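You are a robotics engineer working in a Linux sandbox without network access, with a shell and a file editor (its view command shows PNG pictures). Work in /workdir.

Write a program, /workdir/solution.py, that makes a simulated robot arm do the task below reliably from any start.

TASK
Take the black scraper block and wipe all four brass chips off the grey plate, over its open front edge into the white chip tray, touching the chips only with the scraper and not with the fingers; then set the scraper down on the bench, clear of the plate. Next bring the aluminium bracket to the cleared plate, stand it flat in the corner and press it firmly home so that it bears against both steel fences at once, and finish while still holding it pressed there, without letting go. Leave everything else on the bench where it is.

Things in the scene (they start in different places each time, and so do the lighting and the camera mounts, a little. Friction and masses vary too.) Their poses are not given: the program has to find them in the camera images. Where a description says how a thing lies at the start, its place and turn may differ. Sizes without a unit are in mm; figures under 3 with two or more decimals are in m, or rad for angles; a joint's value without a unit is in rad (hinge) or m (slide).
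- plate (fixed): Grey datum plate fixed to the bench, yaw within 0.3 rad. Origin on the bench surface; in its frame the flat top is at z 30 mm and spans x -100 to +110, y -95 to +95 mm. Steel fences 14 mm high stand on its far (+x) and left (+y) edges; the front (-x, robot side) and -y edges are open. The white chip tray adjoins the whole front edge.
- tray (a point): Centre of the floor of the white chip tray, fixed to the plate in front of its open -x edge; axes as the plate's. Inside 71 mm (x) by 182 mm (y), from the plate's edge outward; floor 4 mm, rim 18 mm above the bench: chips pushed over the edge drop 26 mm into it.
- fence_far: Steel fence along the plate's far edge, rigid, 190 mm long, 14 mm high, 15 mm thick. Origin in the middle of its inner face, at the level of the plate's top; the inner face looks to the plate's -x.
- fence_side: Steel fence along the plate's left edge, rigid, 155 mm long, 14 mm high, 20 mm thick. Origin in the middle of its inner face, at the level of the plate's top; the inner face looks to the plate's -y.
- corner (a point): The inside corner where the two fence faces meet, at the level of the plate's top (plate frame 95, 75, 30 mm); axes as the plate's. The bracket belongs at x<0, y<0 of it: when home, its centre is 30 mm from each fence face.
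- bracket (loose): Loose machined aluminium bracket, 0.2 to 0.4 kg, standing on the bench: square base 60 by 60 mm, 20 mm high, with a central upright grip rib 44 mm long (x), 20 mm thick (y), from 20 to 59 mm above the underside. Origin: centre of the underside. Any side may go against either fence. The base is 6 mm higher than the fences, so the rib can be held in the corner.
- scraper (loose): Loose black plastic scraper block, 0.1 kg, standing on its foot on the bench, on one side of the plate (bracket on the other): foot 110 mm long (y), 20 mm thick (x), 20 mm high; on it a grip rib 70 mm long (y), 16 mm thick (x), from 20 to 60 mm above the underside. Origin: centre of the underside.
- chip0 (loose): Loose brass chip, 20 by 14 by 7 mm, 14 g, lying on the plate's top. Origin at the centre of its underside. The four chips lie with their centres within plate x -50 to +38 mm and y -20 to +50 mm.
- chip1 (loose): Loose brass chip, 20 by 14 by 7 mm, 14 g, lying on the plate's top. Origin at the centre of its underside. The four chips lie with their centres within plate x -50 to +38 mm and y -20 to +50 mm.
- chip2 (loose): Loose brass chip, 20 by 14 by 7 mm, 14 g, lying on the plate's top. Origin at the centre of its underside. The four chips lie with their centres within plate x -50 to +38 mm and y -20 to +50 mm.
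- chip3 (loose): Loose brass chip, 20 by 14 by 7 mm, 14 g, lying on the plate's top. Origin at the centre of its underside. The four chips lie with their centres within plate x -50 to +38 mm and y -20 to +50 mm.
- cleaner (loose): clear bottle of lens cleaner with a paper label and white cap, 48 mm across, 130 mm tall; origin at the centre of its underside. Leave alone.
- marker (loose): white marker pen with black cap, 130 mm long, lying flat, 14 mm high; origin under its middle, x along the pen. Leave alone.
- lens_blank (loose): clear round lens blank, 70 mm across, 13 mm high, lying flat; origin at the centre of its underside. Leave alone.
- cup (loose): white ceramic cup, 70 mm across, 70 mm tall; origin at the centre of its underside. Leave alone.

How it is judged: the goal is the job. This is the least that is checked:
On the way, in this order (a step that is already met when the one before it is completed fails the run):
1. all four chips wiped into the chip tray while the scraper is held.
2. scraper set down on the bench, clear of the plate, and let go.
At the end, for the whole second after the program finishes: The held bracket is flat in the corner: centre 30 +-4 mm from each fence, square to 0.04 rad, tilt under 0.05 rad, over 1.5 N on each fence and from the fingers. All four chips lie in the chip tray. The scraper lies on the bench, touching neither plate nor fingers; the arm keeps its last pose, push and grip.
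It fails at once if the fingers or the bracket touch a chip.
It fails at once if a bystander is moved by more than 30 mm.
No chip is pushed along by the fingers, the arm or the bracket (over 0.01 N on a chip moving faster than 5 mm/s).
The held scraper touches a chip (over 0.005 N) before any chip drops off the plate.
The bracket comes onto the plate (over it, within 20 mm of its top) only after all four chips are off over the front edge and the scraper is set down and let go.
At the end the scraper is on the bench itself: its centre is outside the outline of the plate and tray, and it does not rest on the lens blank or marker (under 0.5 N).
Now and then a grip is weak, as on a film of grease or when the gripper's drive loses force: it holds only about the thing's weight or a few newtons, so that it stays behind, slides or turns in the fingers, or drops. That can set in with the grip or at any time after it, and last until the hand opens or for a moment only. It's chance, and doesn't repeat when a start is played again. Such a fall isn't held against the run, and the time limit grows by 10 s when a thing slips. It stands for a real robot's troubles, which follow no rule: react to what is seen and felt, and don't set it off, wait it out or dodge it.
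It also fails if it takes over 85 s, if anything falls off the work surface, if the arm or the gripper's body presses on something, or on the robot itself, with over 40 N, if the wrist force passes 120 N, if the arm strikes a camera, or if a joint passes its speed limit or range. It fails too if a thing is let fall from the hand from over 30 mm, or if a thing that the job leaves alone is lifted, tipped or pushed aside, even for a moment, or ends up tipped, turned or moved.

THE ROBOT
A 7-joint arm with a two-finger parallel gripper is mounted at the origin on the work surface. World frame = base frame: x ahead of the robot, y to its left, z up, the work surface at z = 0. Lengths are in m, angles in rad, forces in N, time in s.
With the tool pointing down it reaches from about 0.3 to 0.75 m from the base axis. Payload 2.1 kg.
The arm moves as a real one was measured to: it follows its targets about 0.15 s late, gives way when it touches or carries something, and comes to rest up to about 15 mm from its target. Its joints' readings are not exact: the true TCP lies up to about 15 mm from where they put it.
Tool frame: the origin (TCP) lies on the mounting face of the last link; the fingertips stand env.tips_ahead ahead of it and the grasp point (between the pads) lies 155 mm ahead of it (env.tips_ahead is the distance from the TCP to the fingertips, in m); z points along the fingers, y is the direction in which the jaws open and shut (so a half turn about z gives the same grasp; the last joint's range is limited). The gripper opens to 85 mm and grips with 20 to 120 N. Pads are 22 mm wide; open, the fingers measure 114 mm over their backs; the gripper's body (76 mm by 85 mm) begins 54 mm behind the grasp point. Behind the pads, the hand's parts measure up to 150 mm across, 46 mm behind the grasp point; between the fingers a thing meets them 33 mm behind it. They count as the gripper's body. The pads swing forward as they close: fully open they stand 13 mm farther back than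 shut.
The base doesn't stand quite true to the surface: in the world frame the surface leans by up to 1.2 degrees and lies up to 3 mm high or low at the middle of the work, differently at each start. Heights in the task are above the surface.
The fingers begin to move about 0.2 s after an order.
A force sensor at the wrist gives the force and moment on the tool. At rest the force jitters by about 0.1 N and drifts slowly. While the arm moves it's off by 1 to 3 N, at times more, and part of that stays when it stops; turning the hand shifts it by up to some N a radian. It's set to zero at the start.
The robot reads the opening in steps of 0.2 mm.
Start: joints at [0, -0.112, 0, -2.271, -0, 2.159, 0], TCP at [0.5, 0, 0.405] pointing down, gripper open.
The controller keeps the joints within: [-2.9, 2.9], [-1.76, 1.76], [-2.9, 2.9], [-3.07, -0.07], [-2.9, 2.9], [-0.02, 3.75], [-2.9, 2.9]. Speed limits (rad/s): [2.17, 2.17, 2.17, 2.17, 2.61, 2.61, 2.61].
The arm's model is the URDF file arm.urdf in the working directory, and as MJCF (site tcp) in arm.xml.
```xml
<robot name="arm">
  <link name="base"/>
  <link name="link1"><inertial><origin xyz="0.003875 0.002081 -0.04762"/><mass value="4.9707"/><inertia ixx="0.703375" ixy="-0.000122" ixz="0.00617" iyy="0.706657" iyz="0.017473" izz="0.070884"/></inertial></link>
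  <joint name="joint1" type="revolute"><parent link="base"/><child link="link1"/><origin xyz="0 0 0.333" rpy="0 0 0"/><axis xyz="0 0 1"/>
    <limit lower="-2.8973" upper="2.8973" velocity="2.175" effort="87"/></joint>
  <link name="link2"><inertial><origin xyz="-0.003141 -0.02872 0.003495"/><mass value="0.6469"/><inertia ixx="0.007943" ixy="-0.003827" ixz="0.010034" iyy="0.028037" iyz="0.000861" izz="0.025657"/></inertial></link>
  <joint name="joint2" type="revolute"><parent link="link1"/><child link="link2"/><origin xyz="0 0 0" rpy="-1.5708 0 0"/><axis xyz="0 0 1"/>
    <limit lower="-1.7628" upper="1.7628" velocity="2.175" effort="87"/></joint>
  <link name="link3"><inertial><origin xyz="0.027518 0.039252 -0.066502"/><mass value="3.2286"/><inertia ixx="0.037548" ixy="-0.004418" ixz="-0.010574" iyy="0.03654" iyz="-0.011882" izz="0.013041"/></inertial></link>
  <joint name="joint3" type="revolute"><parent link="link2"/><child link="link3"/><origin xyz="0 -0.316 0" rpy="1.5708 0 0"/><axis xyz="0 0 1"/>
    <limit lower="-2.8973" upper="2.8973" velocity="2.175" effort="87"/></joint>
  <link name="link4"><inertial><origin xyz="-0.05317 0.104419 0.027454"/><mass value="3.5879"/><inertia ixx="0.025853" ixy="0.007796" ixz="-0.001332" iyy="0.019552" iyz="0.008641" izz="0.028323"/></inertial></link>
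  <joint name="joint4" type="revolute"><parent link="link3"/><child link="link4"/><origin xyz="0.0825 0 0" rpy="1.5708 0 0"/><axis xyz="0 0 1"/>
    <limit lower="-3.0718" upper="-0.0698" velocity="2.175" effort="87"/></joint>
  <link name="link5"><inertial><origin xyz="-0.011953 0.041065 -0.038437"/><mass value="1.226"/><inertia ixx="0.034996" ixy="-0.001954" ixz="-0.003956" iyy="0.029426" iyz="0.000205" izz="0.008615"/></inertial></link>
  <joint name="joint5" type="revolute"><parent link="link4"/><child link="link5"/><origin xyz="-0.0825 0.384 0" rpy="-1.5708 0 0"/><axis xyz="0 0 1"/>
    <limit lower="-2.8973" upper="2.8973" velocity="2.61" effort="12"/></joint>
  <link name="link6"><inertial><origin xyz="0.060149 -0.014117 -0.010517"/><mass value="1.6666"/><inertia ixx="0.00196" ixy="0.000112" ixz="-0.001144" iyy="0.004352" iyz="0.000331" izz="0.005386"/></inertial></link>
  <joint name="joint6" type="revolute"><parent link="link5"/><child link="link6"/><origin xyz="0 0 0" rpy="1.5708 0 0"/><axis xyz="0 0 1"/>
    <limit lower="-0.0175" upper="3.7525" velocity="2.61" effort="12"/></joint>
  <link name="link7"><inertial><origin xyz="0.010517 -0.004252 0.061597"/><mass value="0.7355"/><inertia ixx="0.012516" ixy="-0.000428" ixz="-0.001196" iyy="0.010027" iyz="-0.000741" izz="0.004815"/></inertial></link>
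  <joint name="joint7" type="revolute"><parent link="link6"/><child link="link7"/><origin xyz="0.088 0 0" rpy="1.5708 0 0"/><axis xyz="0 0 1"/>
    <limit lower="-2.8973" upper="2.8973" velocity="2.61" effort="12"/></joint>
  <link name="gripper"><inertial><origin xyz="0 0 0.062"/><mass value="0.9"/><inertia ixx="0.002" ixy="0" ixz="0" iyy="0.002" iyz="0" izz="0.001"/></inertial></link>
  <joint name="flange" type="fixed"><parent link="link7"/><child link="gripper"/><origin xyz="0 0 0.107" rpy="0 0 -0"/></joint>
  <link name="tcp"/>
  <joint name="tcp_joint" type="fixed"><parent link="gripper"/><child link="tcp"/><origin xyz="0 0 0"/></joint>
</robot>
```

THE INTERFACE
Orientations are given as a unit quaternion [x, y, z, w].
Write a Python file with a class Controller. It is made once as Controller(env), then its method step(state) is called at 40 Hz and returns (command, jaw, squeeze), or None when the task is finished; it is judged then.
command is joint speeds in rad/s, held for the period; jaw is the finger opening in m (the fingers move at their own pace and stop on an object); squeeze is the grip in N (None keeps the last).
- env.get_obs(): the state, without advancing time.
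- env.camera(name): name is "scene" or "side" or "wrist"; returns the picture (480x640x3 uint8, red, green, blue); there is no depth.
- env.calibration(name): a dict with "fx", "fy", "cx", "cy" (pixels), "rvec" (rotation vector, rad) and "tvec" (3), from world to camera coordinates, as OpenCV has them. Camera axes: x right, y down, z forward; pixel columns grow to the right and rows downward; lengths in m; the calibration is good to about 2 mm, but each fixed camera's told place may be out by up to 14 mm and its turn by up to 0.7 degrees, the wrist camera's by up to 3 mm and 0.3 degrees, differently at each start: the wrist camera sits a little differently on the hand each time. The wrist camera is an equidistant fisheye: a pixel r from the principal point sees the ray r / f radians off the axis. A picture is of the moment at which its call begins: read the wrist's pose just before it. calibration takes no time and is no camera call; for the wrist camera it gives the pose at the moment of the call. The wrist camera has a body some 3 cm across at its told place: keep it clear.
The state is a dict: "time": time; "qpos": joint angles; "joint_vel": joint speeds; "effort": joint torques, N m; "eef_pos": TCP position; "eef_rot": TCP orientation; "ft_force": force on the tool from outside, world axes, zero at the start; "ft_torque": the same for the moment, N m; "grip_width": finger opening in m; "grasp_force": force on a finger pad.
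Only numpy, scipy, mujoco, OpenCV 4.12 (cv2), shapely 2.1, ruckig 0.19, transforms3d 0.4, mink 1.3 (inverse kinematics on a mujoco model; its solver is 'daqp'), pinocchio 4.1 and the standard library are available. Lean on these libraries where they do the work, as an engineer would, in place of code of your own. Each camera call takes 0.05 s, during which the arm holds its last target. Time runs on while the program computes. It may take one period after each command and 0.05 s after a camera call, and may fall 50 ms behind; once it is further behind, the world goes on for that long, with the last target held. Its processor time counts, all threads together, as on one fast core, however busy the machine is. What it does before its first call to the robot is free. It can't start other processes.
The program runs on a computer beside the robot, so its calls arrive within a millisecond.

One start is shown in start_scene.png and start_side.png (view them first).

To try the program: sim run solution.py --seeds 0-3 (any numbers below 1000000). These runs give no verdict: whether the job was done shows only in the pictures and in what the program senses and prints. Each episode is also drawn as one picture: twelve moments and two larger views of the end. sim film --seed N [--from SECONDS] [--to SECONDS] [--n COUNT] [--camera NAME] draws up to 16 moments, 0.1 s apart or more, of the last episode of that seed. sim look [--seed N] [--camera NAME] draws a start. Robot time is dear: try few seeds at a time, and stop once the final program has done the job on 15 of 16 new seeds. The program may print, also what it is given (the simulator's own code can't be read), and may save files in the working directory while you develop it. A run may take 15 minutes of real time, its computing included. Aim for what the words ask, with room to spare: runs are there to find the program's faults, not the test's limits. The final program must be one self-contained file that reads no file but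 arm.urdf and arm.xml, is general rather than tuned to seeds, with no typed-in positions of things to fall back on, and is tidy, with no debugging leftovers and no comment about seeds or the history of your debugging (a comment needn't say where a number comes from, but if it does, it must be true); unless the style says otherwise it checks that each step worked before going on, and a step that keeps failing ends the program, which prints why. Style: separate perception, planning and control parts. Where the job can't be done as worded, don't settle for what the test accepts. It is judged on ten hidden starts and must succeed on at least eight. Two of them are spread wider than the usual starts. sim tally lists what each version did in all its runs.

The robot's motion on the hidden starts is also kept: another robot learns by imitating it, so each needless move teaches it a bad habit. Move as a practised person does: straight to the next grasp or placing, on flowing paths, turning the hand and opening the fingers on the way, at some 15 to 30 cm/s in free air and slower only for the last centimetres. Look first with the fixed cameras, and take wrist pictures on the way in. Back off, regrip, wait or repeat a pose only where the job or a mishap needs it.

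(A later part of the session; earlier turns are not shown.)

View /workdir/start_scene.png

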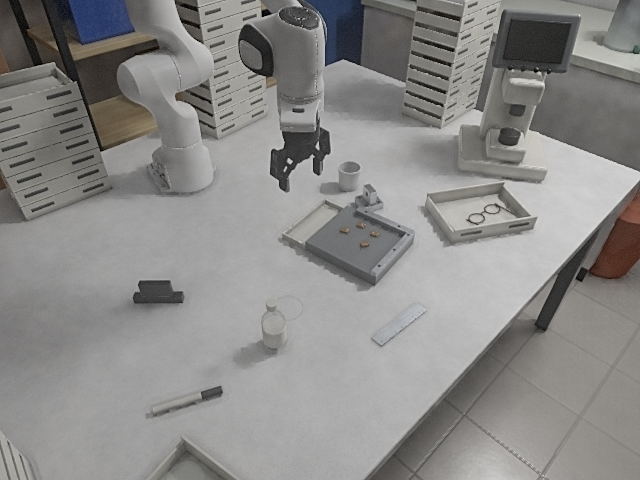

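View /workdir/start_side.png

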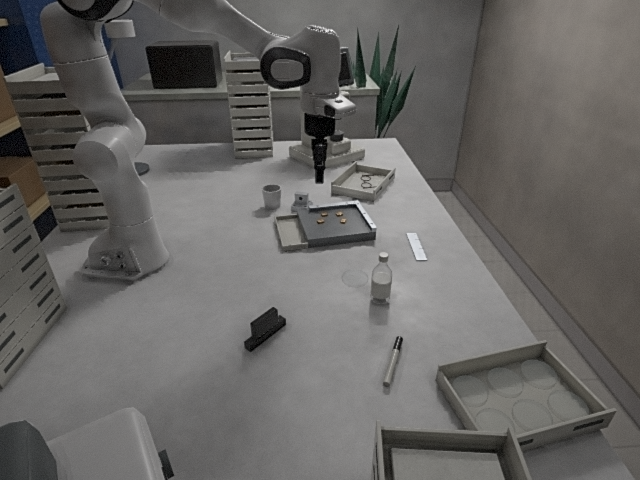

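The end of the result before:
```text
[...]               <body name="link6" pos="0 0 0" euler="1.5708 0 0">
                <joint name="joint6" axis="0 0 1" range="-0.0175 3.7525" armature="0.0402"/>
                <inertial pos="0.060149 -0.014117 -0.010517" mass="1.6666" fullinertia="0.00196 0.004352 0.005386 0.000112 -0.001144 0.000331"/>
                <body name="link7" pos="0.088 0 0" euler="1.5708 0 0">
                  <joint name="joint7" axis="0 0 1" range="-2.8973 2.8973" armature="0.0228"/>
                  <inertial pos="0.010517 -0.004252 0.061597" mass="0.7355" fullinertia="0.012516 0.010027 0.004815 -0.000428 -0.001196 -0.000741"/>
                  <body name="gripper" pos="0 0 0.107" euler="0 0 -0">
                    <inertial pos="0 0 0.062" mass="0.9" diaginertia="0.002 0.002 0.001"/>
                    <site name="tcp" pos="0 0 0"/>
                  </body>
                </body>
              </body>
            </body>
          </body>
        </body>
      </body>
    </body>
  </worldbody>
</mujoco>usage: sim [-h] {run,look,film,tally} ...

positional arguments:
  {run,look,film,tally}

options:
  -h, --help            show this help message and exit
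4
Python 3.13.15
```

```bash
cd /workdir; for c in run look film tally; do sim $c --help; done; ls pics; sim tally
```

```text
usage: sim run [-h] [--seeds SEEDS] [--film] program

positional arguments:
  program

options:
  -h, --help     show this help message and exit
  --seeds SEEDS
  --film
usage: sim look [-h] [--seed SEED] [--camera CAMERA]

options:
  -h, --help       show this help message and exit
  --seed SEED
  --camera CAMERA
usage: sim film [-h] [--seed SEED] [--from START] [--to STOP] [--n N]
                [--camera CAMERA]

options:
  -h, --help       show this help message and exit
  --seed SEED
  --from START
  --to STOP
  --n N
  --camera CAMERA
usage: sim tally [-h] [program]

positional arguments:
  program

options:
  -h, --help  show this help message and exit
no runs yet
```

```bash
cd /workdir; time sim look --seed 1 --camera wrist; sim look --seed 2; ls pics
mkdir -p dev data; cat > dev/cap.py <<'E'
import numpy as np, pickle, time, os
class Controller:
    def __init__(s, env):
        s.env=env
        d={}
        o=env.get_obs()
        for c in ("scene","side","wrist"):
            d[c]=(env.calibration(c), env.camera(c))
        d['obs']=o
        print(o, env.tips_ahead, {c:d[c][0] for c in ("scene","side","wrist")}, [a for a in dir(env) if a[0]!='_'])
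        pickle.dump(d,open('data/start_%d.pkl'%time.time_ns(),'wb'))
    def step(s,st): return None
E
time sim run dev/cap.py --seeds 0-1; ls data pics
```

```text
picture: /workdir/pics/look_1.png
picture: /workdir/pics/look_2.png
look_1.png
look_2.png
seed 0: ran (1.45 s)
  peaks (forces smoothed over 0.04 s; joint_speed as a share of its limit): {'wrist_N': 0.04, 'joint_speed': 0.0}
  printed:
    {'time': 0.0, 'qpos': array([-1.35734220e-05, -1.10716264e-01,  2.63375351e-05, -2.27096461e+00,
           -9.87275132e-08,  2.15922644e+00,  2.57845329e-05]), 'joint_vel': array([-0.00122486, -0.00060839, -0.00056207, -0.00066066,  0.00050564,
            0.00253113,  0.0003744 ]), 'effort': array([ -0.29795551, -26.37727659,  -0.43595207,  22.56799508,
             0.57447534,   2.48368819,  -0.05353336]), 'eef_pos': array([5.00031032e-01, 6.50505036e-06, 4.04200768e-01]), 'eef_rot': array([ 9.99999869e-01, -6.56416139e-06, -5.10950840e-04,  1.50587412e-06]), 'ft_force': array([0., 0., 0.]), 'ft_torque': array([-0.00186037, -0.00120336, -0.00279829]), 'grasp_force': 0.0, 'grip_width': 0.085462} 0.1734 {'scene': {'fx': 480.34304827038875, 'fy': 480.34304827038875, 'cx': 316.3027834929809, 'cy': 241.75337420261982, 'rvec': array([ 2.15523892,  0.90076632, -0.38739486]), 'tvec': array([-0.36870959, -0.18383279,  1.47255248])}, 'side': {'fx': 419.7513813182548, 'fy': 419.7513813182548, 'cx': 316.59391559692006, 'cy': 237.4432640314935, 'rvec': array([ 2.07249648, -0.07545379,  0.04594389]), 'tvec': array([-0.50845598,  0.06782949,  1.17104004])}, 'wrist': {'fx': 439.76228573945656, 'fy': 439.76228573945656, 'cx': 317.48296404724255, 'cy': 240.65308788283247, 'rvec': array([-2.07945576, -2.08068085, -0.27848316]), 'tvec': array([-0.00528346, -0.51591498,  0.24528996])}} ['MotionError', 'calibration', 'camera', 'get_obs', 'tips_ahead']
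seed 1: ran (1.45 s)
  peaks (forces smoothed over 0.04 s; joint_speed as a share of its limit): {'wrist_N': 0.03, 'joint_speed': 0.0}
  printed:
    {'time': 0.0, 'qpos': array([ 2.83486638e-06, -1.10678435e-01,  3.33163755e-06, -2.27096717e+00,
            4.61654380e-06,  2.15927298e+00, -7.15135510e-06]), 'joint_vel': array([-0.00104932, -0.00032954,  0.00094833,  0.00081832,  0.00018946,
            0.00102058,  0.00047934]), 'effort': array([ 5.06663193e-03, -2.59670204e+01, -9.98180110e-02,  2.27171484e+01,
            5.88555638e-01,  2.51946745e+00, -5.40925157e-02]), 'eef_pos': array([5.00038064e-01, 3.28485625e-06, 4.04184783e-01]), 'eef_rot': array([ 9.99999871e-01,  5.36635857e-06, -5.07875819e-04, -1.73560139e-06]), 'ft_force': array([0., 0., 0.]), 'ft_torque': array([ 0.00276138, -0.00631792,  0.00186922]), 'grasp_force': 0.0, 'grip_width': 0.085462} 0.1734 {'scene': {'fx': 480.34304827038875, 'fy': 480.34304827038875, 'cx': 316.3027834929809, 'cy': 241.75337420261982, 'rvec': array([ 2.13580276,  0.86934587, -0.4062459 ]), 'tvec': array([-0.38168783, -0.18247614,  1.45880873])}, 'side': {'fx': 419.7513813182548, 'fy': 419.7513813182548, 'cx': 316.59391559692006, 'cy': 237.4432640314935, 'rvec': array([ 2.10077152, -0.12522341,  0.01053471]), 'tvec': array([-0.50778775,  0.09042361,  1.16959633])}, 'wrist': {'fx': 439.76228573945656, 'fy': 439.76228573945656, 'cx': 317.48296404724255, 'cy': 240.65308788283247, 'rvec': array([-2.07945887, -2.08068408, -0.27847745]), 'tvec': array([-0.00527884, -0.51591696,  0.24528708])}} ['MotionError', 'calibration', 'camera', 'get_obs', 'tips_ahead']
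2 run
data:
start_1799223569367900662.pkl
start_1799223569979423476.pkl

pics:
look_1.png
look_2.png

real	0m2.140s
user	0m0.019s
sys	0m0.012s

real	0m3.089s
user	0m0.016s
sys	0m0.011s
```

View /workdir/pics/look_1.png

View /workdir/pics/look_2.png

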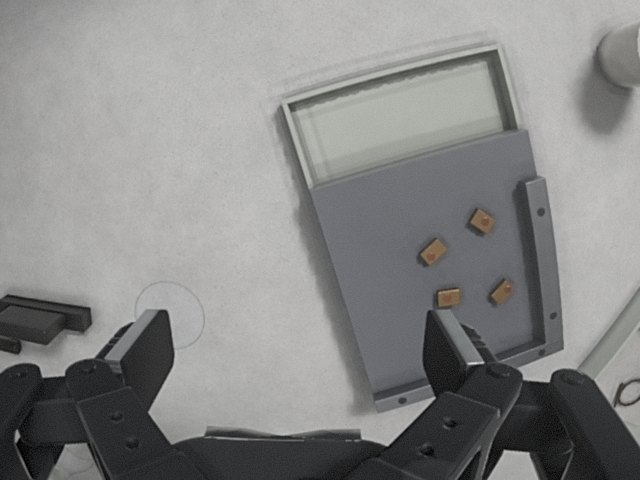

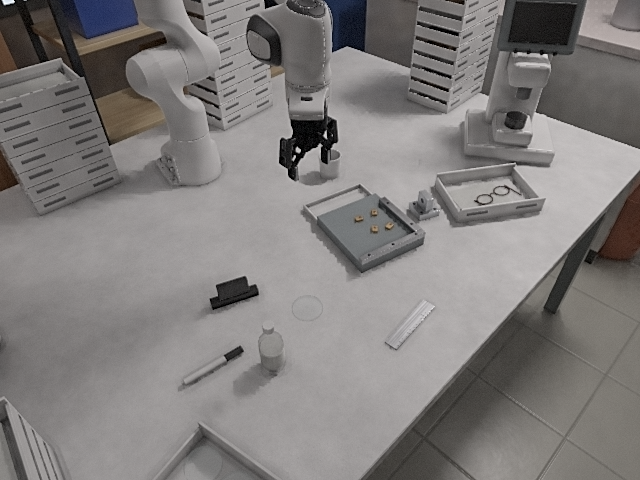

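```bash
cd /workdir; rm data/*; sed -i '/print(/d' dev/cap.py; for s in $(seq 0 23); do sim run dev/cap.py --seeds $s >/dev/null; mv data/start_*.pkl data/s$s.pkl; done; cat > dev/mont.py <<'E'
import pickle,cv2,numpy as np
for c in ('scene','side','wrist'):
  for k in range(2):
    ims=[pickle.load(open(f'data/s{i}.pkl','rb'))[c][1][...,::-1] for i in range(12*k,12*k+12)]
    if c=='scene': ims=[i[100:460,80:560] for i in ims]
    elif c=='side': ims=[i[100:460,100:580] for i in ims]
    else: ims=[cv2.resize(i,(480,360),interpolation=cv2.INTER_AREA) for i in ims]
    cv2.imwrite(f'pics/m_{c}{k}.png',np.vstack([np.hstack(ims[r*4:r*4+4]) for r in range(3)]))
E
python dev/mont.py
```

View /workdir/pics/m_scene0.png

View /workdir/pics/m_side1.png

View /workdir/pics/m_wrist0.png

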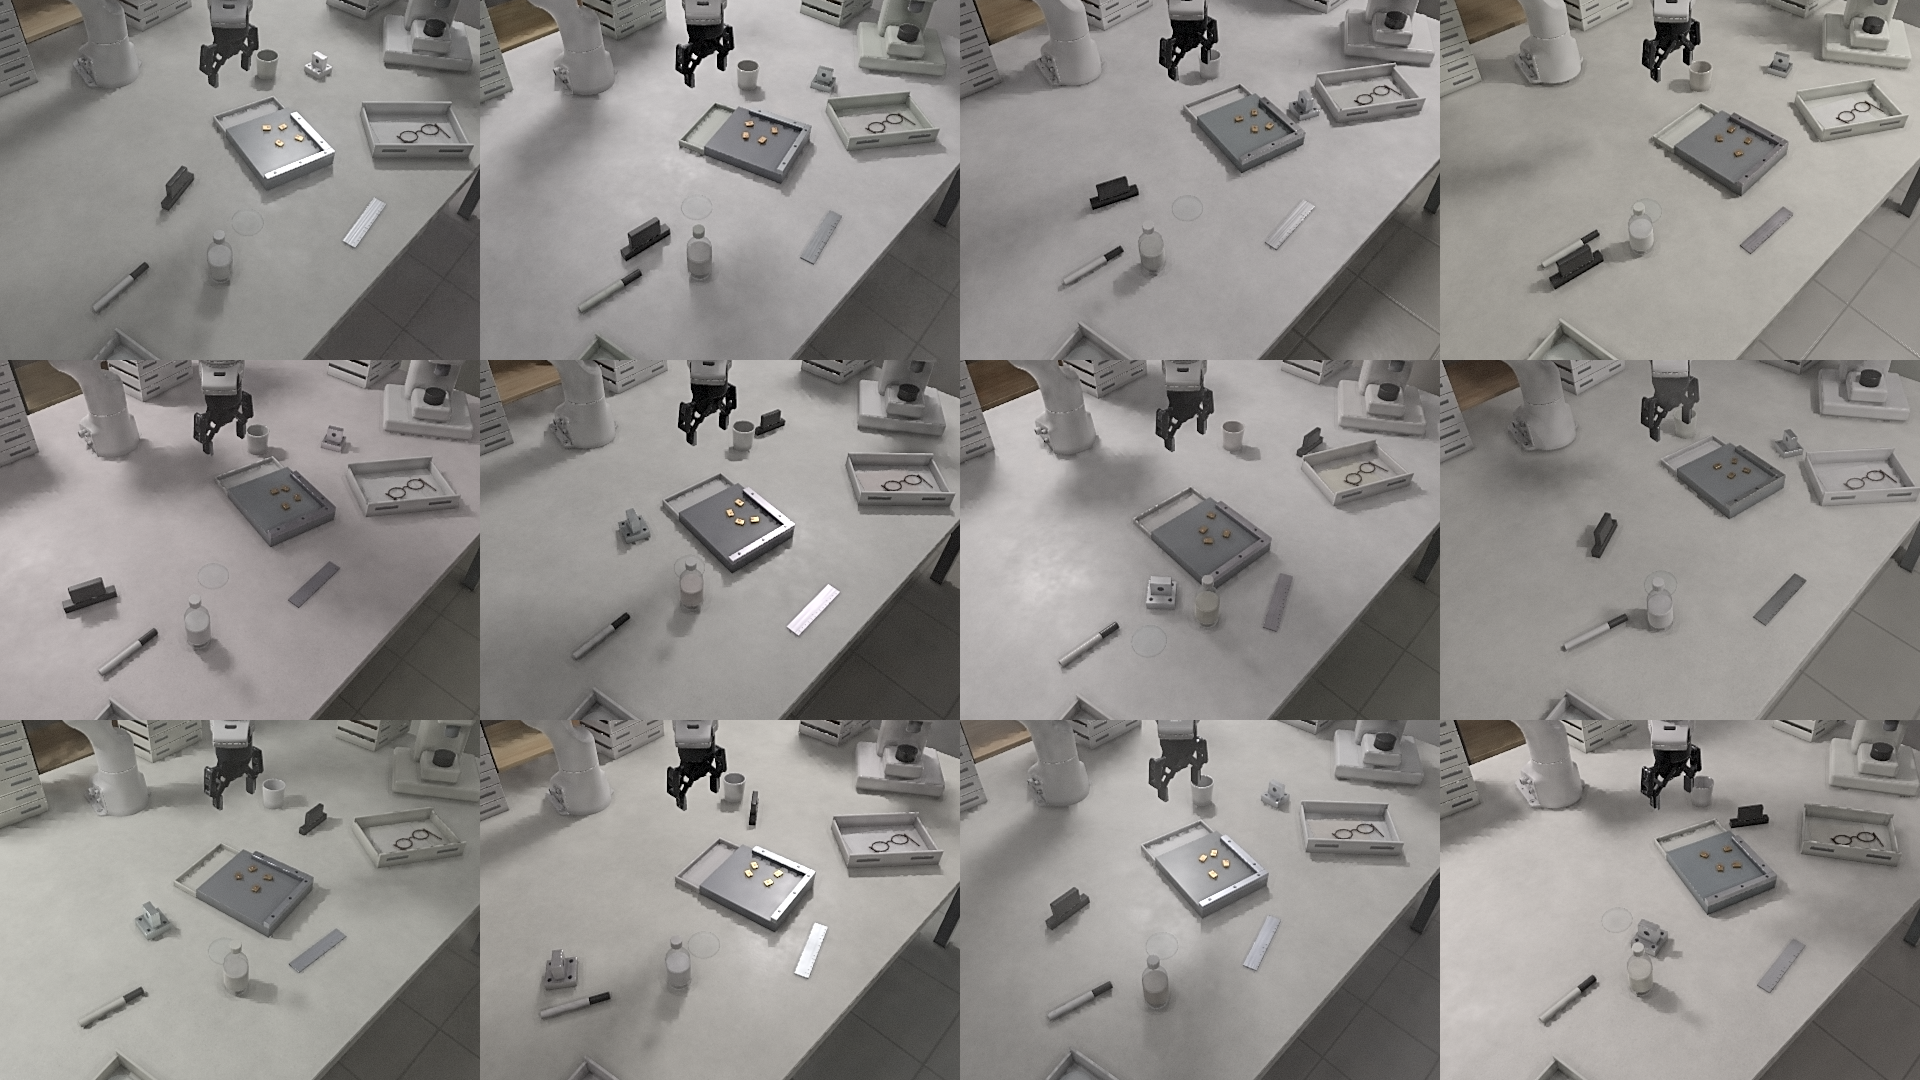

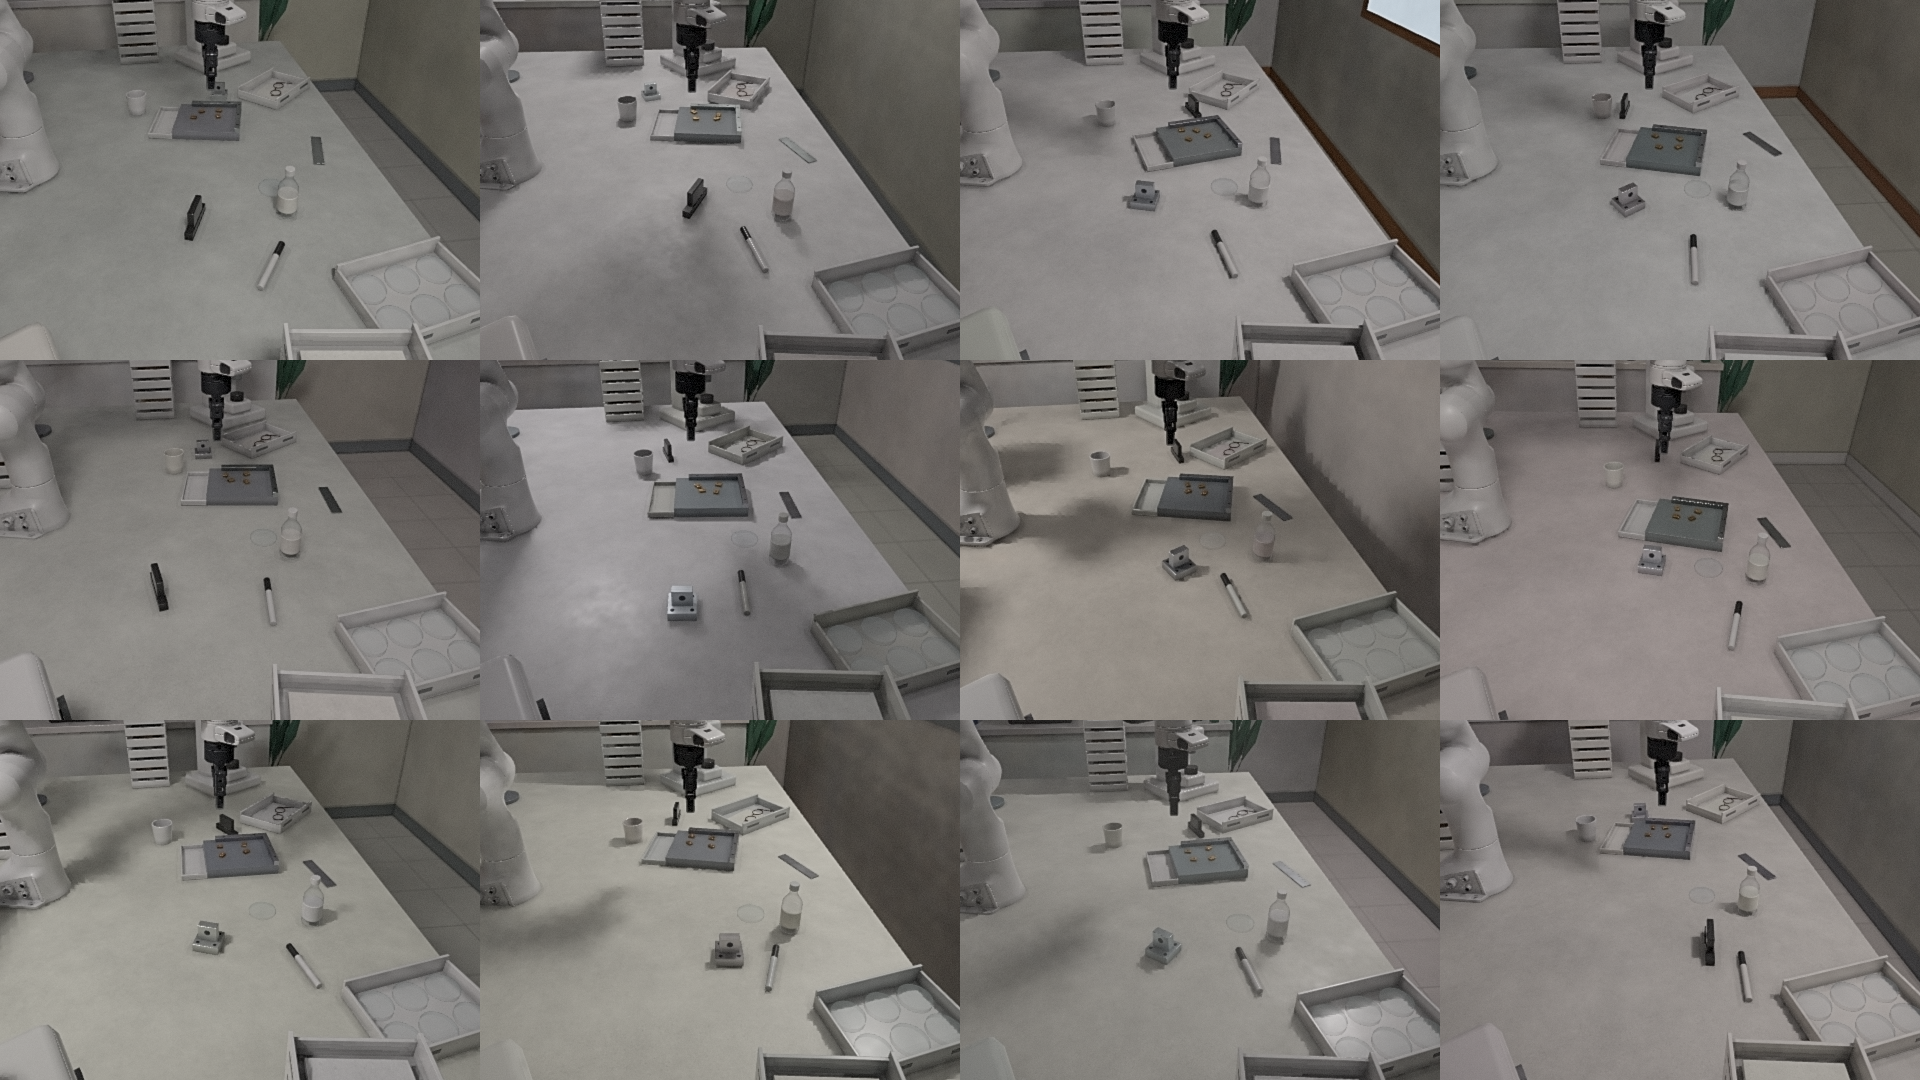

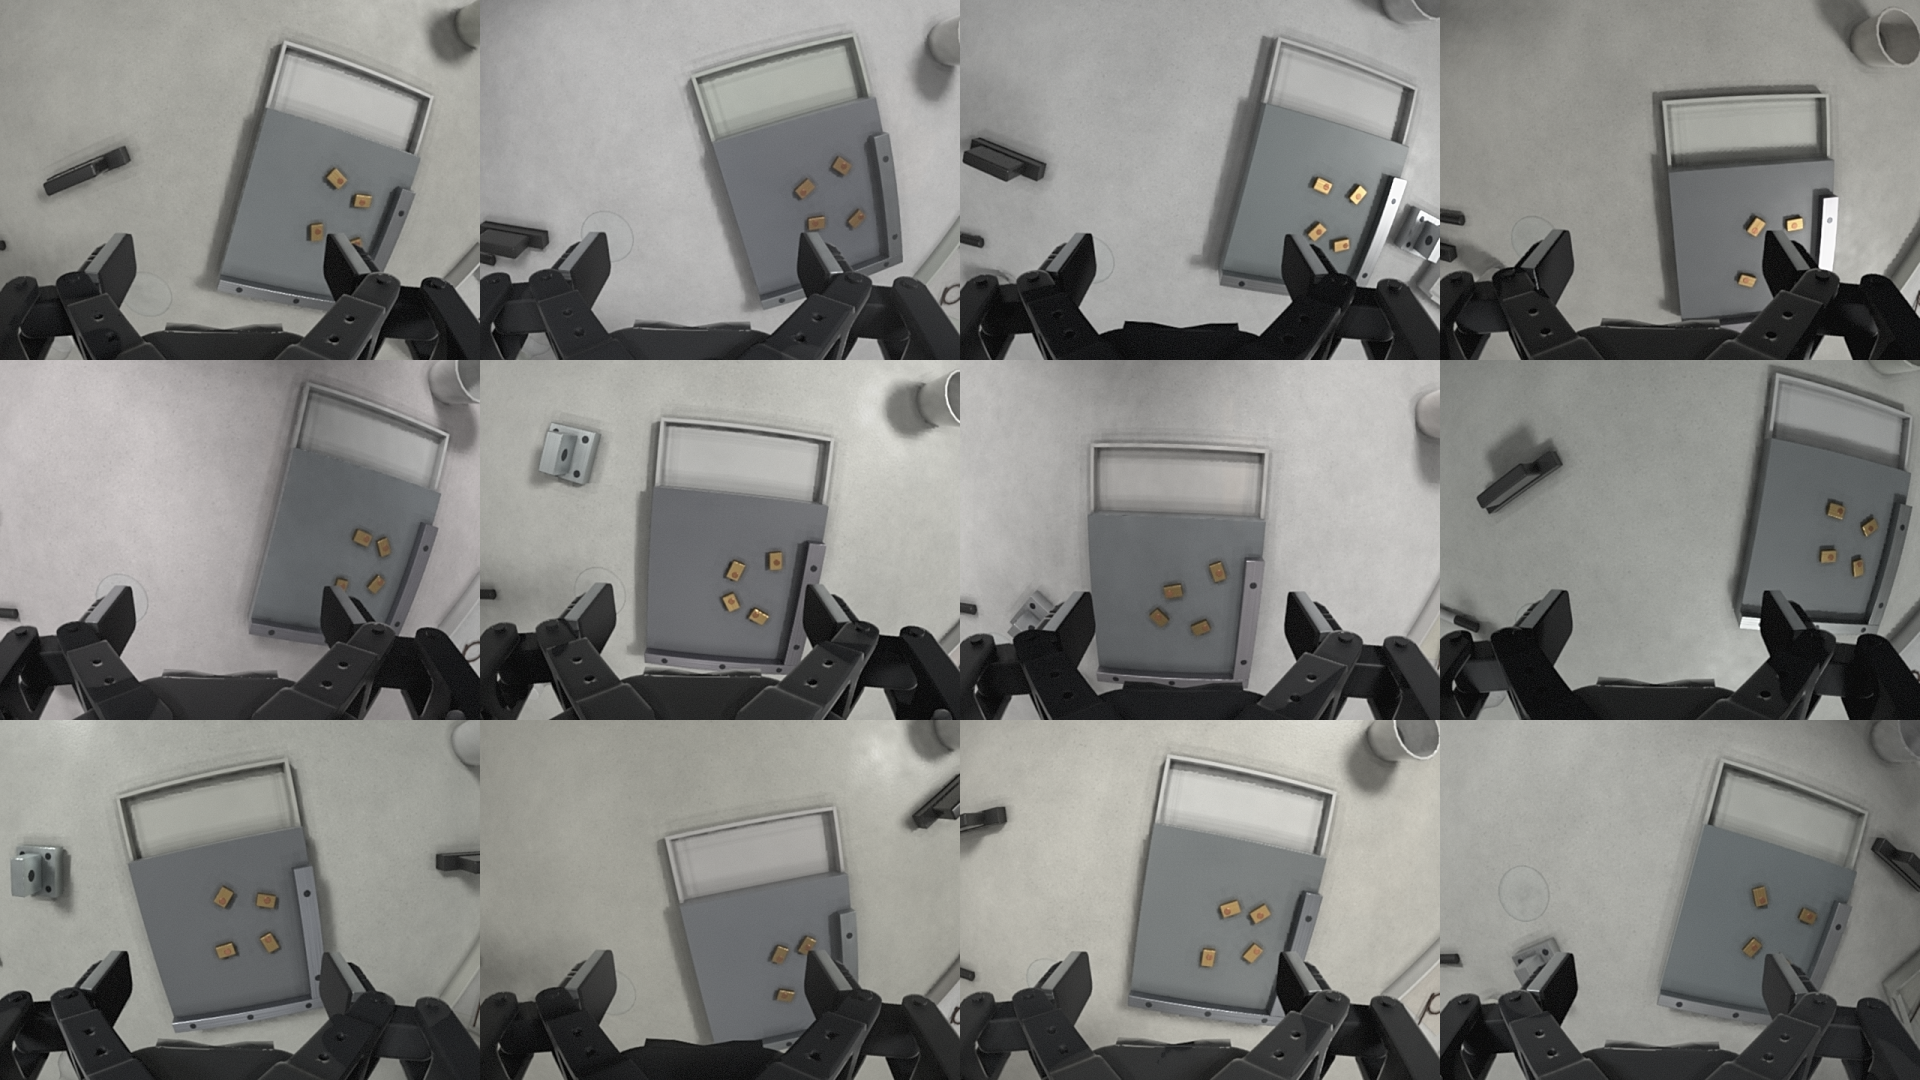

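```bash
cd /workdir; cat > dev/sysid.py <<'E'
import numpy as np, pickle, mujoco
from scipy.spatial.transform import Rotation as Rot
m=mujoco.MjModel.from_xml_path('arm.xml'); d=mujoco.MjData(m)
Q0=np.array([0,-0.112,0,-2.271,0,2.159,0])
def fk(q):
    d.qpos[:]=q; mujoco.mj_kinematics(m,d); mujoco.mj_comPos(m,d)
    J=np.zeros((6,7)); mujoco.mj_jacSite(m,d,J[:3],J[3:],0)
    return d.site_xpos[0].copy(), d.site_xmat[0].reshape(3,3).copy(),J
def ik(p,yaw,q):
    R=Rot.from_euler('z',yaw).as_matrix()@np.diag([1,-1,-1])
    q=q.copy()
    for i in range(50):
        pp,RR,J=fk(q); e=np.r_[p-pp,Rot.from_matrix(R@RR.T).as_rotvec()]
        q+=np.linalg.pinv(J)@e*.5
    return q
class Controller:
    def __init__(s,env):
        s.env=env; s.log=[]; s.ims=[]; s.g=s.run(); s.qt=Q0.copy(); s.jaw=.085
    def mv(s,q,T):
        q0=s.qt.copy(); n=int(T*40)
        for i in range(1,n+1):
            u=i/n; u=u**3*(10-15*u+6*u*u)
            yield (q0+(q-q0)*u-s.qt)*40
    def wait(s,T):
        for i in range(int(T*40)): yield np.zeros(7)
    def pic(s):
        s.ims.append((s.env.get_obs(),s.env.calibration('wrist'),s.env.camera('wrist')))
    def run(s):
        yield from s.wait(.2)
        for p,yaw,jaw in [((.45,-.2,.34),0,.06),((.45,-.2,.34),1.2,.045),((.55,.1,.34),-1.5,.02),((.5,.3,.35),0.3,0.0)]:
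            s.jaw=jaw
            yield from s.mv(ik(np.array(p),yaw,s.qt),1.8 if abs(yaw)<1.4 else 2.8); yield from s.wait(.6); s.pic()
        s.jaw=.085
        yield from s.mv(ik(np.array([.5,.1,.36]),0,s.qt),1.2); yield from s.wait(.5)
        # steps and slow ramps
        for sg in (1,-1):
            yield np.ones(7)*sg*.8
            yield np.ones(7)*sg*.8
            yield from s.wait(.8)
        for sg in (1,-1):
            for i in range(50): yield np.array([1,-1,1,1,1,1,1])*sg*.05
        yield from s.wait(.4)
    def step(s,st):
        c=next(s.g,None)
        if c is None:
            pickle.dump((s.log,s.ims),open('data/sysid.pkl','wb')); return None
        s.qt=s.qt+c/40
        s.log.append((st,c,s.qt.copy(),s.jaw))
        return c,s.jaw,40
E
sim run dev/sysid.py --seeds 5; python -c "import matplotlib" ; cat > dev/t.py <<'E'
import pickle,numpy as np,cv2
from scipy.spatial.transform import Rotation as Rot
np.set_printoptions(precision=4,suppress=True,linewidth=170)
log,ims=pickle.load(open('data/sysid.pkl','rb'))
for o,c,im in ims:
    R=Rot.from_rotvec(c['rvec']).as_matrix(); C=-R.T@c['tvec']; Rt=Rot.from_quat(o['eef_rot']).as_matrix()
    print(Rt.T@(C-o['eef_pos']), (Rt.T@R.T).ravel(), o['grip_width'],o['eef_pos'])
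cv2.imwrite('pics/a.png',np.vstack([np.hstack([i[2] for i in ims[k:k+2]]) for k in (0,2)])[...,::-1])
for l in log[::6]: print('%.3f'%l[0]['time'],l[2]-l[0]['qpos'],l[0]['ft_force'],l[0]['grip_width'])
E
python dev/t.py
```

View /workdir/pics/a.png

```text
seed 5: ran (18.6 s)
  peaks (forces smoothed over 0.04 s; joint_speed as a share of its limit): {'wrist_N': 5.86, 'joint_speed': 0.84}
seed 5 drawn, picture: /workdir/pics/film_27_5.png
1 run
[-0.0665 -0.0053  0.0323] [-0.0007  0.9647  0.2632 -1.     -0.0005 -0.0009 -0.0008 -0.2632  0.9647] 0.060031 [ 0.4503 -0.1987  0.3406]
[-0.0665 -0.0053  0.0323] [-0.0007  0.9647  0.2632 -1.     -0.0005 -0.0009 -0.0007 -0.2632  0.9647] 0.04498 [ 0.4497 -0.1998  0.3403]
[-0.0665 -0.0053  0.0323] [-0.0007  0.9647  0.2632 -1.     -0.0005 -0.0009 -0.0007 -0.2632  0.9647] 0.020068 [0.5461 0.0977 0.338 ]
[-0.0665 -0.0053  0.0323] [-0.0007  0.9647  0.2632 -1.     -0.0005 -0.0009 -0.0007 -0.2632  0.9647] 0.0 [0.4966 0.2982 0.3482]
0.000 [-0.     -0.0013 -0.     -0.     -0.     -0.0002  0.    ] [0. 0. 0.] 0.085462
0.150 [-0.     -0.0013 -0.     -0.      0.     -0.0003  0.    ] [-0.1151 -0.132   0.0852] 0.085462
0.300 [-0.0006 -0.0011 -0.0007 -0.0003 -0.      0.0003 -0.0012] [ 0.0217 -0.0106 -0.0024] 0.084943
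0.450 [-0.0052  0.0007 -0.0065 -0.0029 -0.0004  0.0046 -0.0114] [-0.1365  0.0414  0.0128] 0.079407
0.600 [-0.0153  0.0047 -0.0176 -0.0083 -0.0012  0.0152 -0.0365] [-0.0996  0.8981  0.0228] 0.060377
0.750 [-0.0241  0.0089 -0.0274 -0.0146 -0.0025  0.0325 -0.0643] [-0.0827  1.2601 -0.0868] 0.060031
0.900 [-0.0291  0.0109 -0.0342 -0.0218 -0.0043  0.0504 -0.0796] [ 0.5197  0.947  -0.1503] 0.060031
1.050 [-0.0317  0.0107 -0.0383 -0.0259 -0.0064  0.0566 -0.0878] [-1.5617  0.8209  0.55  ] 0.060031
1.200 [-0.0315  0.0092 -0.0386 -0.0273 -0.0084  0.0579 -0.0884] [-0.9155  1.4661  0.7635] 0.060031
1.350 [-0.028   0.0072 -0.0348 -0.0264 -0.0103  0.0559 -0.0809] [-0.2467 -0.2174 -1.0231] 0.060031
1.500 [-0.0217  0.0051 -0.0276 -0.0232 -0.0118  0.0507 -0.0668] [-0.5313 -1.0542  0.1548] 0.060031
1.650 [-0.0141  0.0026 -0.0185 -0.0185 -0.0128  0.0433 -0.0489] [ 0.4083  0.6922 -0.3262] 0.060031
1.800 [-0.0067  0.0003 -0.0094 -0.0135 -0.0133  0.0353 -0.0308] [-0.2506 -1.3097 -0.3777] 0.060031
1.950 [-0.0018 -0.0013 -0.0027 -0.0097 -0.0134  0.0291 -0.0175] [-0.2267 -0.4765  0.0894] 0.060031
2.100 [-0.001  -0.0015 -0.0012 -0.0085 -0.0134  0.027  -0.0138] [0.334  0.0197 0.0234] 0.060031
2.250 [-0.001  -0.0014 -0.0012 -0.0085 -0.0134  0.0267 -0.0135] [ 0.0716  0.0747 -0.0721] 0.060031
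2.400 [-0.001  -0.0015 -0.0012 -0.0085 -0.0134  0.0267 -0.0135] [ 0.085  -0.2011  0.152 ] 0.060031
2.550 [-0.001  -0.0014 -0.0012 -0.0085 -0.0134  0.0266 -0.0135] [0.0871 0.0792 0.0045] 0.060031
2.750 [-0.001  -0.0015 -0.0013 -0.0086 -0.0134  0.0266 -0.017 ] [ 0.0148 -0.0235 -0.0114] 0.060031
2.900 [-0.0003 -0.0015 -0.002  -0.0085 -0.0134  0.0266 -0.0445] [ 0.2795 -0.0954 -0.1855] 0.054149
3.050 [ 0.0013 -0.0015 -0.0036 -0.0085 -0.0135  0.0265 -0.0973] [ 0.1295 -0.1778 -0.2885] 0.04498
3.200 [ 0.004  -0.0015 -0.0062 -0.0085 -0.0137  0.0266 -0.1603] [ 0.6145 -0.7462  0.9942] 0.04498
3.350 [ 0.0074 -0.0015 -0.0097 -0.0086 -0.0139  0.0266 -0.2176] [0.2906 0.1161 0.5615] 0.04498
3.500 [ 0.0114 -0.0016 -0.013  -0.0085 -0.0141  0.0265 -0.2569] [-1.0936 -0.8879 -0.3743] 0.04498
3.650 [ 0.0155 -0.0016 -0.0158 -0.0085 -0.0144  0.0265 -0.2704] [-0.8739  0.6219 -1.1151] 0.04498
3.800 [ 0.0192 -0.0017 -0.0184 -0.0084 -0.0146  0.0265 -0.2563] [-0.5112 -1.4436 -0.488 ] 0.04498
3.950 [ 0.0221 -0.0017 -0.0205 -0.0083 -0.0148  0.0266 -0.2168] [-1.4387 -0.9947  0.4381] 0.04498
4.100 [ 0.0222 -0.0017 -0.0205 -0.0081 -0.0149  0.0265 -0.1593] [-1.7675 -1.447   0.0755] 0.04498
4.250 [ 0.0207 -0.0017 -0.0194 -0.008  -0.0149  0.0266 -0.096 ] [-0.6075 -1.0765  0.4403] 0.04498
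4.400 [ 0.0194 -0.0017 -0.0185 -0.0079 -0.0149  0.0265 -0.0433] [-0.6625 -1.7058  0.185 ] 0.04498
4.550 [ 0.0187 -0.0017 -0.0181 -0.0079 -0.015   0.0265 -0.019 ] [-1.3978 -1.9565  0.1591] 0.04498
4.700 [ 0.0185 -0.0017 -0.0181 -0.0079 -0.0149  0.0265 -0.013 ] [-1.2003 -1.9589  0.1824] 0.04498
4.850 [ 0.0184 -0.0017 -0.0181 -0.0079 -0.0149  0.0266 -0.0117] [-1.1834 -1.8523 -0.0036] 0.04498
5.000 [ 0.0184 -0.0017 -0.0181 -0.0079 -0.0149  0.0265 -0.0114] [-1.1294 -1.8707  0.114 ] 0.04498
5.200 [ 0.0187 -0.0016 -0.0178 -0.0077 -0.015   0.0265 -0.0086] [-1.2848 -1.8401  0.0175] 0.04498
5.350 [ 0.0203 -0.0002 -0.0153 -0.006  -0.0149  0.0261  0.0155] [-1.0456 -1.8401 -0.1433] 0.039098
5.500 [ 0.0233  0.0033 -0.0085 -0.0015 -0.015   0.0251  0.0794] [-1.2439 -1.9159 -0.057 ] 0.020241000000000002
5.650 [ 0.0245  0.0096  0.0037  0.0066 -0.0151  0.0233  0.1623] [-2.1133 -2.2807 -0.4638] 0.020068
5.800 [ 0.0212  0.0185  0.0184  0.0185 -0.0152  0.0184  0.2386] [-1.6073 -2.6504  1.4593] 0.020068
5.950 [ 0.0224  0.0277  0.0256  0.0309 -0.0153  0.0117  0.3099] [-2.7767 -2.1419  0.6226] 0.020068
6.100 [ 0.0251  0.0335  0.0305  0.0374 -0.0155  0.0074  0.3741] [-1.5053 -1.0708 -0.1099] 0.020068
6.250 [ 0.0274  0.0361  0.0341  0.0415 -0.0157  0.0026  0.4259] [-1.5169 -1.0916 -0.1243] 0.020068
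6.400 [ 0.0284  0.037   0.0362  0.0445 -0.0159 -0.0025  0.461 ] [-0.6043 -1.0268 -0.8638] 0.020068
6.550 [ 0.0283  0.0372  0.0367  0.0464 -0.0162 -0.0077  0.477 ] [ 0.1921 -0.988  -1.3406] 0.020068
6.700 [ 0.027   0.0365  0.0356  0.0472 -0.0164 -0.0128  0.4729] [-0.2782  1.43    2.5692] 0.020068
6.850 [ 0.0248  0.0348  0.0331  0.0469 -0.0165 -0.0176  0.4489] [ 2.5352  1.1403 -2.0467] 0.020068
7.000 [ 0.0216  0.0321  0.0293  0.0454 -0.0159 -0.0218  0.4065] [ 2.9928  0.2264 -0.1892] 0.020068
7.150 [ 0.0178  0.0287  0.0244  0.0428 -0.0151 -0.0253  0.3489] [-0.1699  0.3078  0.5694] 0.020068
7.300 [ 0.0136  0.0248  0.0187  0.0394 -0.0146 -0.0279  0.2809] [ 1.7584 -0.6538  0.7845] 0.020068
7.450 [ 0.0096  0.0207  0.013   0.0355 -0.0146 -0.0298  0.2085] [ 2.4853 -1.5695  0.1347] 0.020068
7.600 [ 0.006   0.0168  0.0076  0.0315 -0.0146 -0.0308  0.139 ] [ 2.3547 -0.9997 -0.3988] 0.020068
7.750 [ 0.0035  0.0135  0.0034  0.028  -0.0146 -0.0312  0.0811] [ 2.4767 -0.4247 -0.4701] 0.020068
7.900 [ 0.0026  0.0115  0.0011  0.0257 -0.0146 -0.0312  0.045 ] [ 2.9573 -0.7357 -0.0522] 0.020068
8.050 [ 0.0026  0.011   0.001   0.0252 -0.0147 -0.0312  0.0335] [ 2.7231 -1.1639 -0.1647] 0.020068
8.200 [ 0.0026  0.011   0.001   0.0252 -0.0146 -0.0312  0.0309] [ 2.3102 -1.0936 -0.0578] 0.020068
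8.350 [ 0.0026  0.011   0.001   0.0252 -0.0146 -0.0312  0.0302] [ 2.5538 -1.0904 -0.0326] 0.020068
8.500 [ 0.0026  0.0111  0.001   0.0252 -0.0146 -0.0312  0.0301] [ 2.491  -1.0683 -0.0372] 0.020068
8.700 [ 0.0034  0.0116  0.0031  0.026  -0.0152 -0.0316  0.0191] [ 2.6353 -1.0227 -0.1107] 0.020068
8.850 [ 0.0072  0.0138  0.0113  0.0294 -0.0176 -0.0334 -0.0311] [ 2.6265 -1.7987  0.0711] 0.006747
9.000 [ 0.0118  0.0174  0.0215  0.0349 -0.0174 -0.0372 -0.1245] [ 2.0001 -2.3188  0.3002] 0.0
9.150 [ 0.0146  0.0212  0.0324  0.041  -0.0212 -0.0425 -0.2091] [ 2.4147 -1.7693  1.1642] 0.0
9.300 [ 0.0166  0.0243  0.0414  0.0457 -0.0259 -0.0462 -0.2752] [ 2.0965 -1.7116  0.0274] 0.0
9.450 [ 0.017   0.0261  0.0461  0.0483 -0.0293 -0.0484 -0.3157] [ 1.2158  0.2341 -0.3249] 0.0
9.600 [ 0.0153  0.0265  0.0458  0.0486 -0.0307 -0.0495 -0.3244] [ 1.4779 -1.7261  1.7734] 0.0
9.750 [ 0.0124  0.0256  0.0407  0.0468 -0.03   -0.0492 -0.2993] [ 2.2913 -0.8736  0.301 ] 0.0
9.900 [ 0.0085  0.0235  0.0317  0.0433 -0.0275 -0.0477 -0.245 ] [0.0097 1.875  0.5767] 0.0
10.050 [ 0.0045  0.0206  0.0204  0.0386 -0.0235 -0.0453 -0.1719] [-0.9457  0.2997  1.5702] 0.0
10.200 [ 0.0013  0.0174  0.0096  0.0337 -0.0191 -0.0427 -0.0963] [-0.3604  0.7845 -0.1369] 0.0
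10.350 [ 0.0001  0.0149  0.0028  0.0302 -0.0155 -0.0407 -0.0406] [-0.9612  0.3387  0.2409] 0.0
10.500 [ 0.0002  0.0136  0.0021  0.0287 -0.0138 -0.0399 -0.0189] [-0.53    0.2121  0.1125] 0.0
10.650 [ 0.0001  0.013   0.0021  0.0283 -0.013  -0.0398 -0.0138] [-0.5306 -0.1141 -0.2407] 0.0
10.800 [ 0.0002  0.013   0.0021  0.0282 -0.0127 -0.0397 -0.0127] [-0.3542 -0.4582 -0.0349] 0.0
10.950 [ 0.0001  0.013   0.0021  0.0282 -0.0127 -0.0396 -0.0124] [-0.3273 -0.368   0.0795] 0.0
11.150 [-0.0049  0.0074 -0.0017  0.0219 -0.0103 -0.0386 -0.0151] [-0.3744 -0.3242 -0.1665] 0.0
11.300 [-0.025  -0.016  -0.016  -0.0041 -0.0004 -0.0329 -0.0263] [-1.3771  1.3353 -0.0447] 0.013321
11.450 [-0.0487 -0.0578 -0.0299 -0.0508  0.0175 -0.0195 -0.0401] [-2.0865  2.1691  0.4357] 0.035811
11.600 [-0.0574 -0.0962 -0.0358 -0.0927  0.0397 -0.0062 -0.0438] [0.1938 2.8029 0.342 ] 0.058128
11.750 [-0.0509 -0.1054 -0.0341 -0.103   0.0532  0.0029 -0.0406] [-0.1378 -0.762  -2.098 ] 0.078888
11.900 [-0.0352 -0.0864 -0.0246 -0.086   0.0482  0.0095 -0.0309] [ 0.1364 -2.7295 -0.0426] 0.084943
12.050 [-0.0153 -0.0536 -0.0111 -0.0535  0.0369  0.0124 -0.0218] [ 0.561  -0.5222  0.4968] 0.084943
12.200 [-0.0013 -0.0256 -0.0021 -0.025   0.0267  0.0128 -0.019 ] [ 0.4102 -1.4212  0.7536] 0.084943
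12.350 [ 0.0001 -0.0163 -0.0013 -0.0155  0.0224  0.0128 -0.019 ] [-0.0611 -0.1592  0.0068] 0.084943
12.500 [ 0.0001 -0.0161 -0.0013 -0.0152  0.0215  0.0128 -0.019 ] [ 0.2803 -0.2861 -0.1829] 0.084943
12.650 [ 0.0001 -0.0161 -0.0013 -0.0152  0.0213  0.0128 -0.019 ] [ 0.2446 -0.2502 -0.0881] 0.084943
12.800 [0.0395 0.0239 0.0376 0.0249 0.0592 0.0519 0.021 ] [ 0.1467 -6.0998 -0.7209] 0.084943
12.950 [ 0.0083  0.0146 -0.0005  0.0138  0.018   0.0165  0.01  ] [-0.2137  2.4083 -0.6492] 0.084943
13.100 [-0.0078  0.011  -0.0069  0.0102  0.0161  0.0126 -0.0007] [-0.7403  1.6493 -0.493 ] 0.084943
13.250 [-0.001   0.01   -0.0002  0.0103  0.0161  0.0126 -0.0007] [-0.0245 -0.3337 -0.1576] 0.084943
13.400 [ 0.0002  0.0094  0.0001  0.0103  0.0161  0.0124 -0.0007] [ 0.0877 -0.3327 -0.0028] 0.084943
13.550 [-0.0198 -0.0105 -0.0199 -0.0098 -0.0039 -0.0076 -0.0207] [ 0.0122 -0.3671 -0.0783] 0.084943
13.700 [-0.0341 -0.0292 -0.0298 -0.0264 -0.0178 -0.0257 -0.0392] [-0.6151  4.8216 -0.3444] 0.084943
13.850 [ 0.0042 -0.0238  0.0054 -0.0106 -0.0091 -0.0228 -0.0023] [ 0.0511 -4.0655  0.4039] 0.084943
14.000 [ 0.0076 -0.023   0.0024 -0.0095 -0.0091 -0.0228  0.0019] [ 0.315  -0.0617  0.3443] 0.084943
14.150 [ 0.0013 -0.02   -0.0021 -0.0086 -0.009  -0.0228  0.0019] [-0.3979  0.4294  0.3215] 0.084943
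14.300 [ 0.0012 -0.0187 -0.002  -0.0076 -0.0091 -0.0228  0.0019] [ 0.1838 -0.1259 -0.05  ] 0.084943
14.450 [ 0.0049 -0.0225  0.0017 -0.0036 -0.0053 -0.0191  0.0056] [ 0.0255 -0.2087 -0.1449] 0.084943
14.600 [ 0.012  -0.0275  0.008   0.004   0.0022 -0.0115  0.0131] [ 0.2363 -1.1519 -0.638 ] 0.084943
14.750 [ 0.0134 -0.0227  0.0079  0.0093  0.0097 -0.0041  0.0206] [ 0.1444  0.4425 -0.1924] 0.084943
14.900 [ 0.0116 -0.0165  0.0071  0.0101  0.0172  0.0035  0.0249] [-0.3354 -0.8052 -1.1374] 0.084943
15.050 [ 0.0115 -0.0147  0.0074  0.0095  0.0217  0.0109  0.0255] [-0.2453  0.9101  0.1265] 0.084943
15.200 [ 0.0118 -0.0158  0.0076  0.0072  0.0225  0.0184  0.0262] [-1.7786 -0.392  -0.1151] 0.084943
15.350 [ 0.0118 -0.0166  0.0075  0.0052  0.0227  0.0227  0.0263] [-0.2421 -0.3704 -0.985 ] 0.084943
15.500 [ 0.0116 -0.0167  0.0074  0.0049  0.0229  0.0235  0.0262] [-1.1888 -0.7778 -0.7303] 0.084943
15.650 [ 0.0091 -0.0139  0.005   0.0026  0.0204  0.0212  0.0237] [-0.323  -1.2419 -0.0868] 0.084943
15.800 [-0.005   0.0009 -0.0084 -0.0105  0.0077  0.009   0.0095] [-0.6276  0.6001  0.5199] 0.084943
15.950 [-0.0105  0.0081 -0.011  -0.013   0.0002  0.0015  0.0018] [-1.2182  0.4251  0.0753] 0.084943
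16.100 [-0.0096  0.0099 -0.0094 -0.008  -0.0073 -0.006  -0.0057] [-0.1503 -0.531   0.9433] 0.084943
16.250 [-0.0094  0.0081 -0.0095 -0.0061 -0.0148 -0.0135 -0.0132] [-0.547  -0.955  -0.1524] 0.084943
16.400 [-0.0102  0.0075 -0.01   -0.005  -0.0193 -0.021  -0.0199] [-0.2691 -0.9303  0.1113] 0.084943
16.550 [-0.0103  0.0079 -0.0099 -0.0028 -0.0201 -0.0285 -0.0219] [-0.3342 -0.5329 -1.0489] 0.084943
16.700 [-0.0103  0.0082 -0.0098 -0.001  -0.0203 -0.0338 -0.0223] [ 0.0572 -0.4113  0.1062] 0.084943
16.850 [-0.0103  0.0084 -0.0098 -0.0006 -0.0204 -0.0347 -0.0225] [-0.174  -0.2075 -0.3364] 0.084943
17.000 [-0.0042  0.0025 -0.0035  0.0056 -0.0143 -0.0287 -0.0164] [0.8269 0.1124 0.9491] 0.084943
17.150 [-0.0005 -0.0024 -0.0008  0.0079 -0.0121 -0.0277 -0.0129] [ 0.4314 -0.4115 -0.0996] 0.084943
Traceback (most recent call last):
  File "<string>", line 1, in <module>
    import matplotlib
ModuleNotFoundError: No module named 'matplotlib'
```

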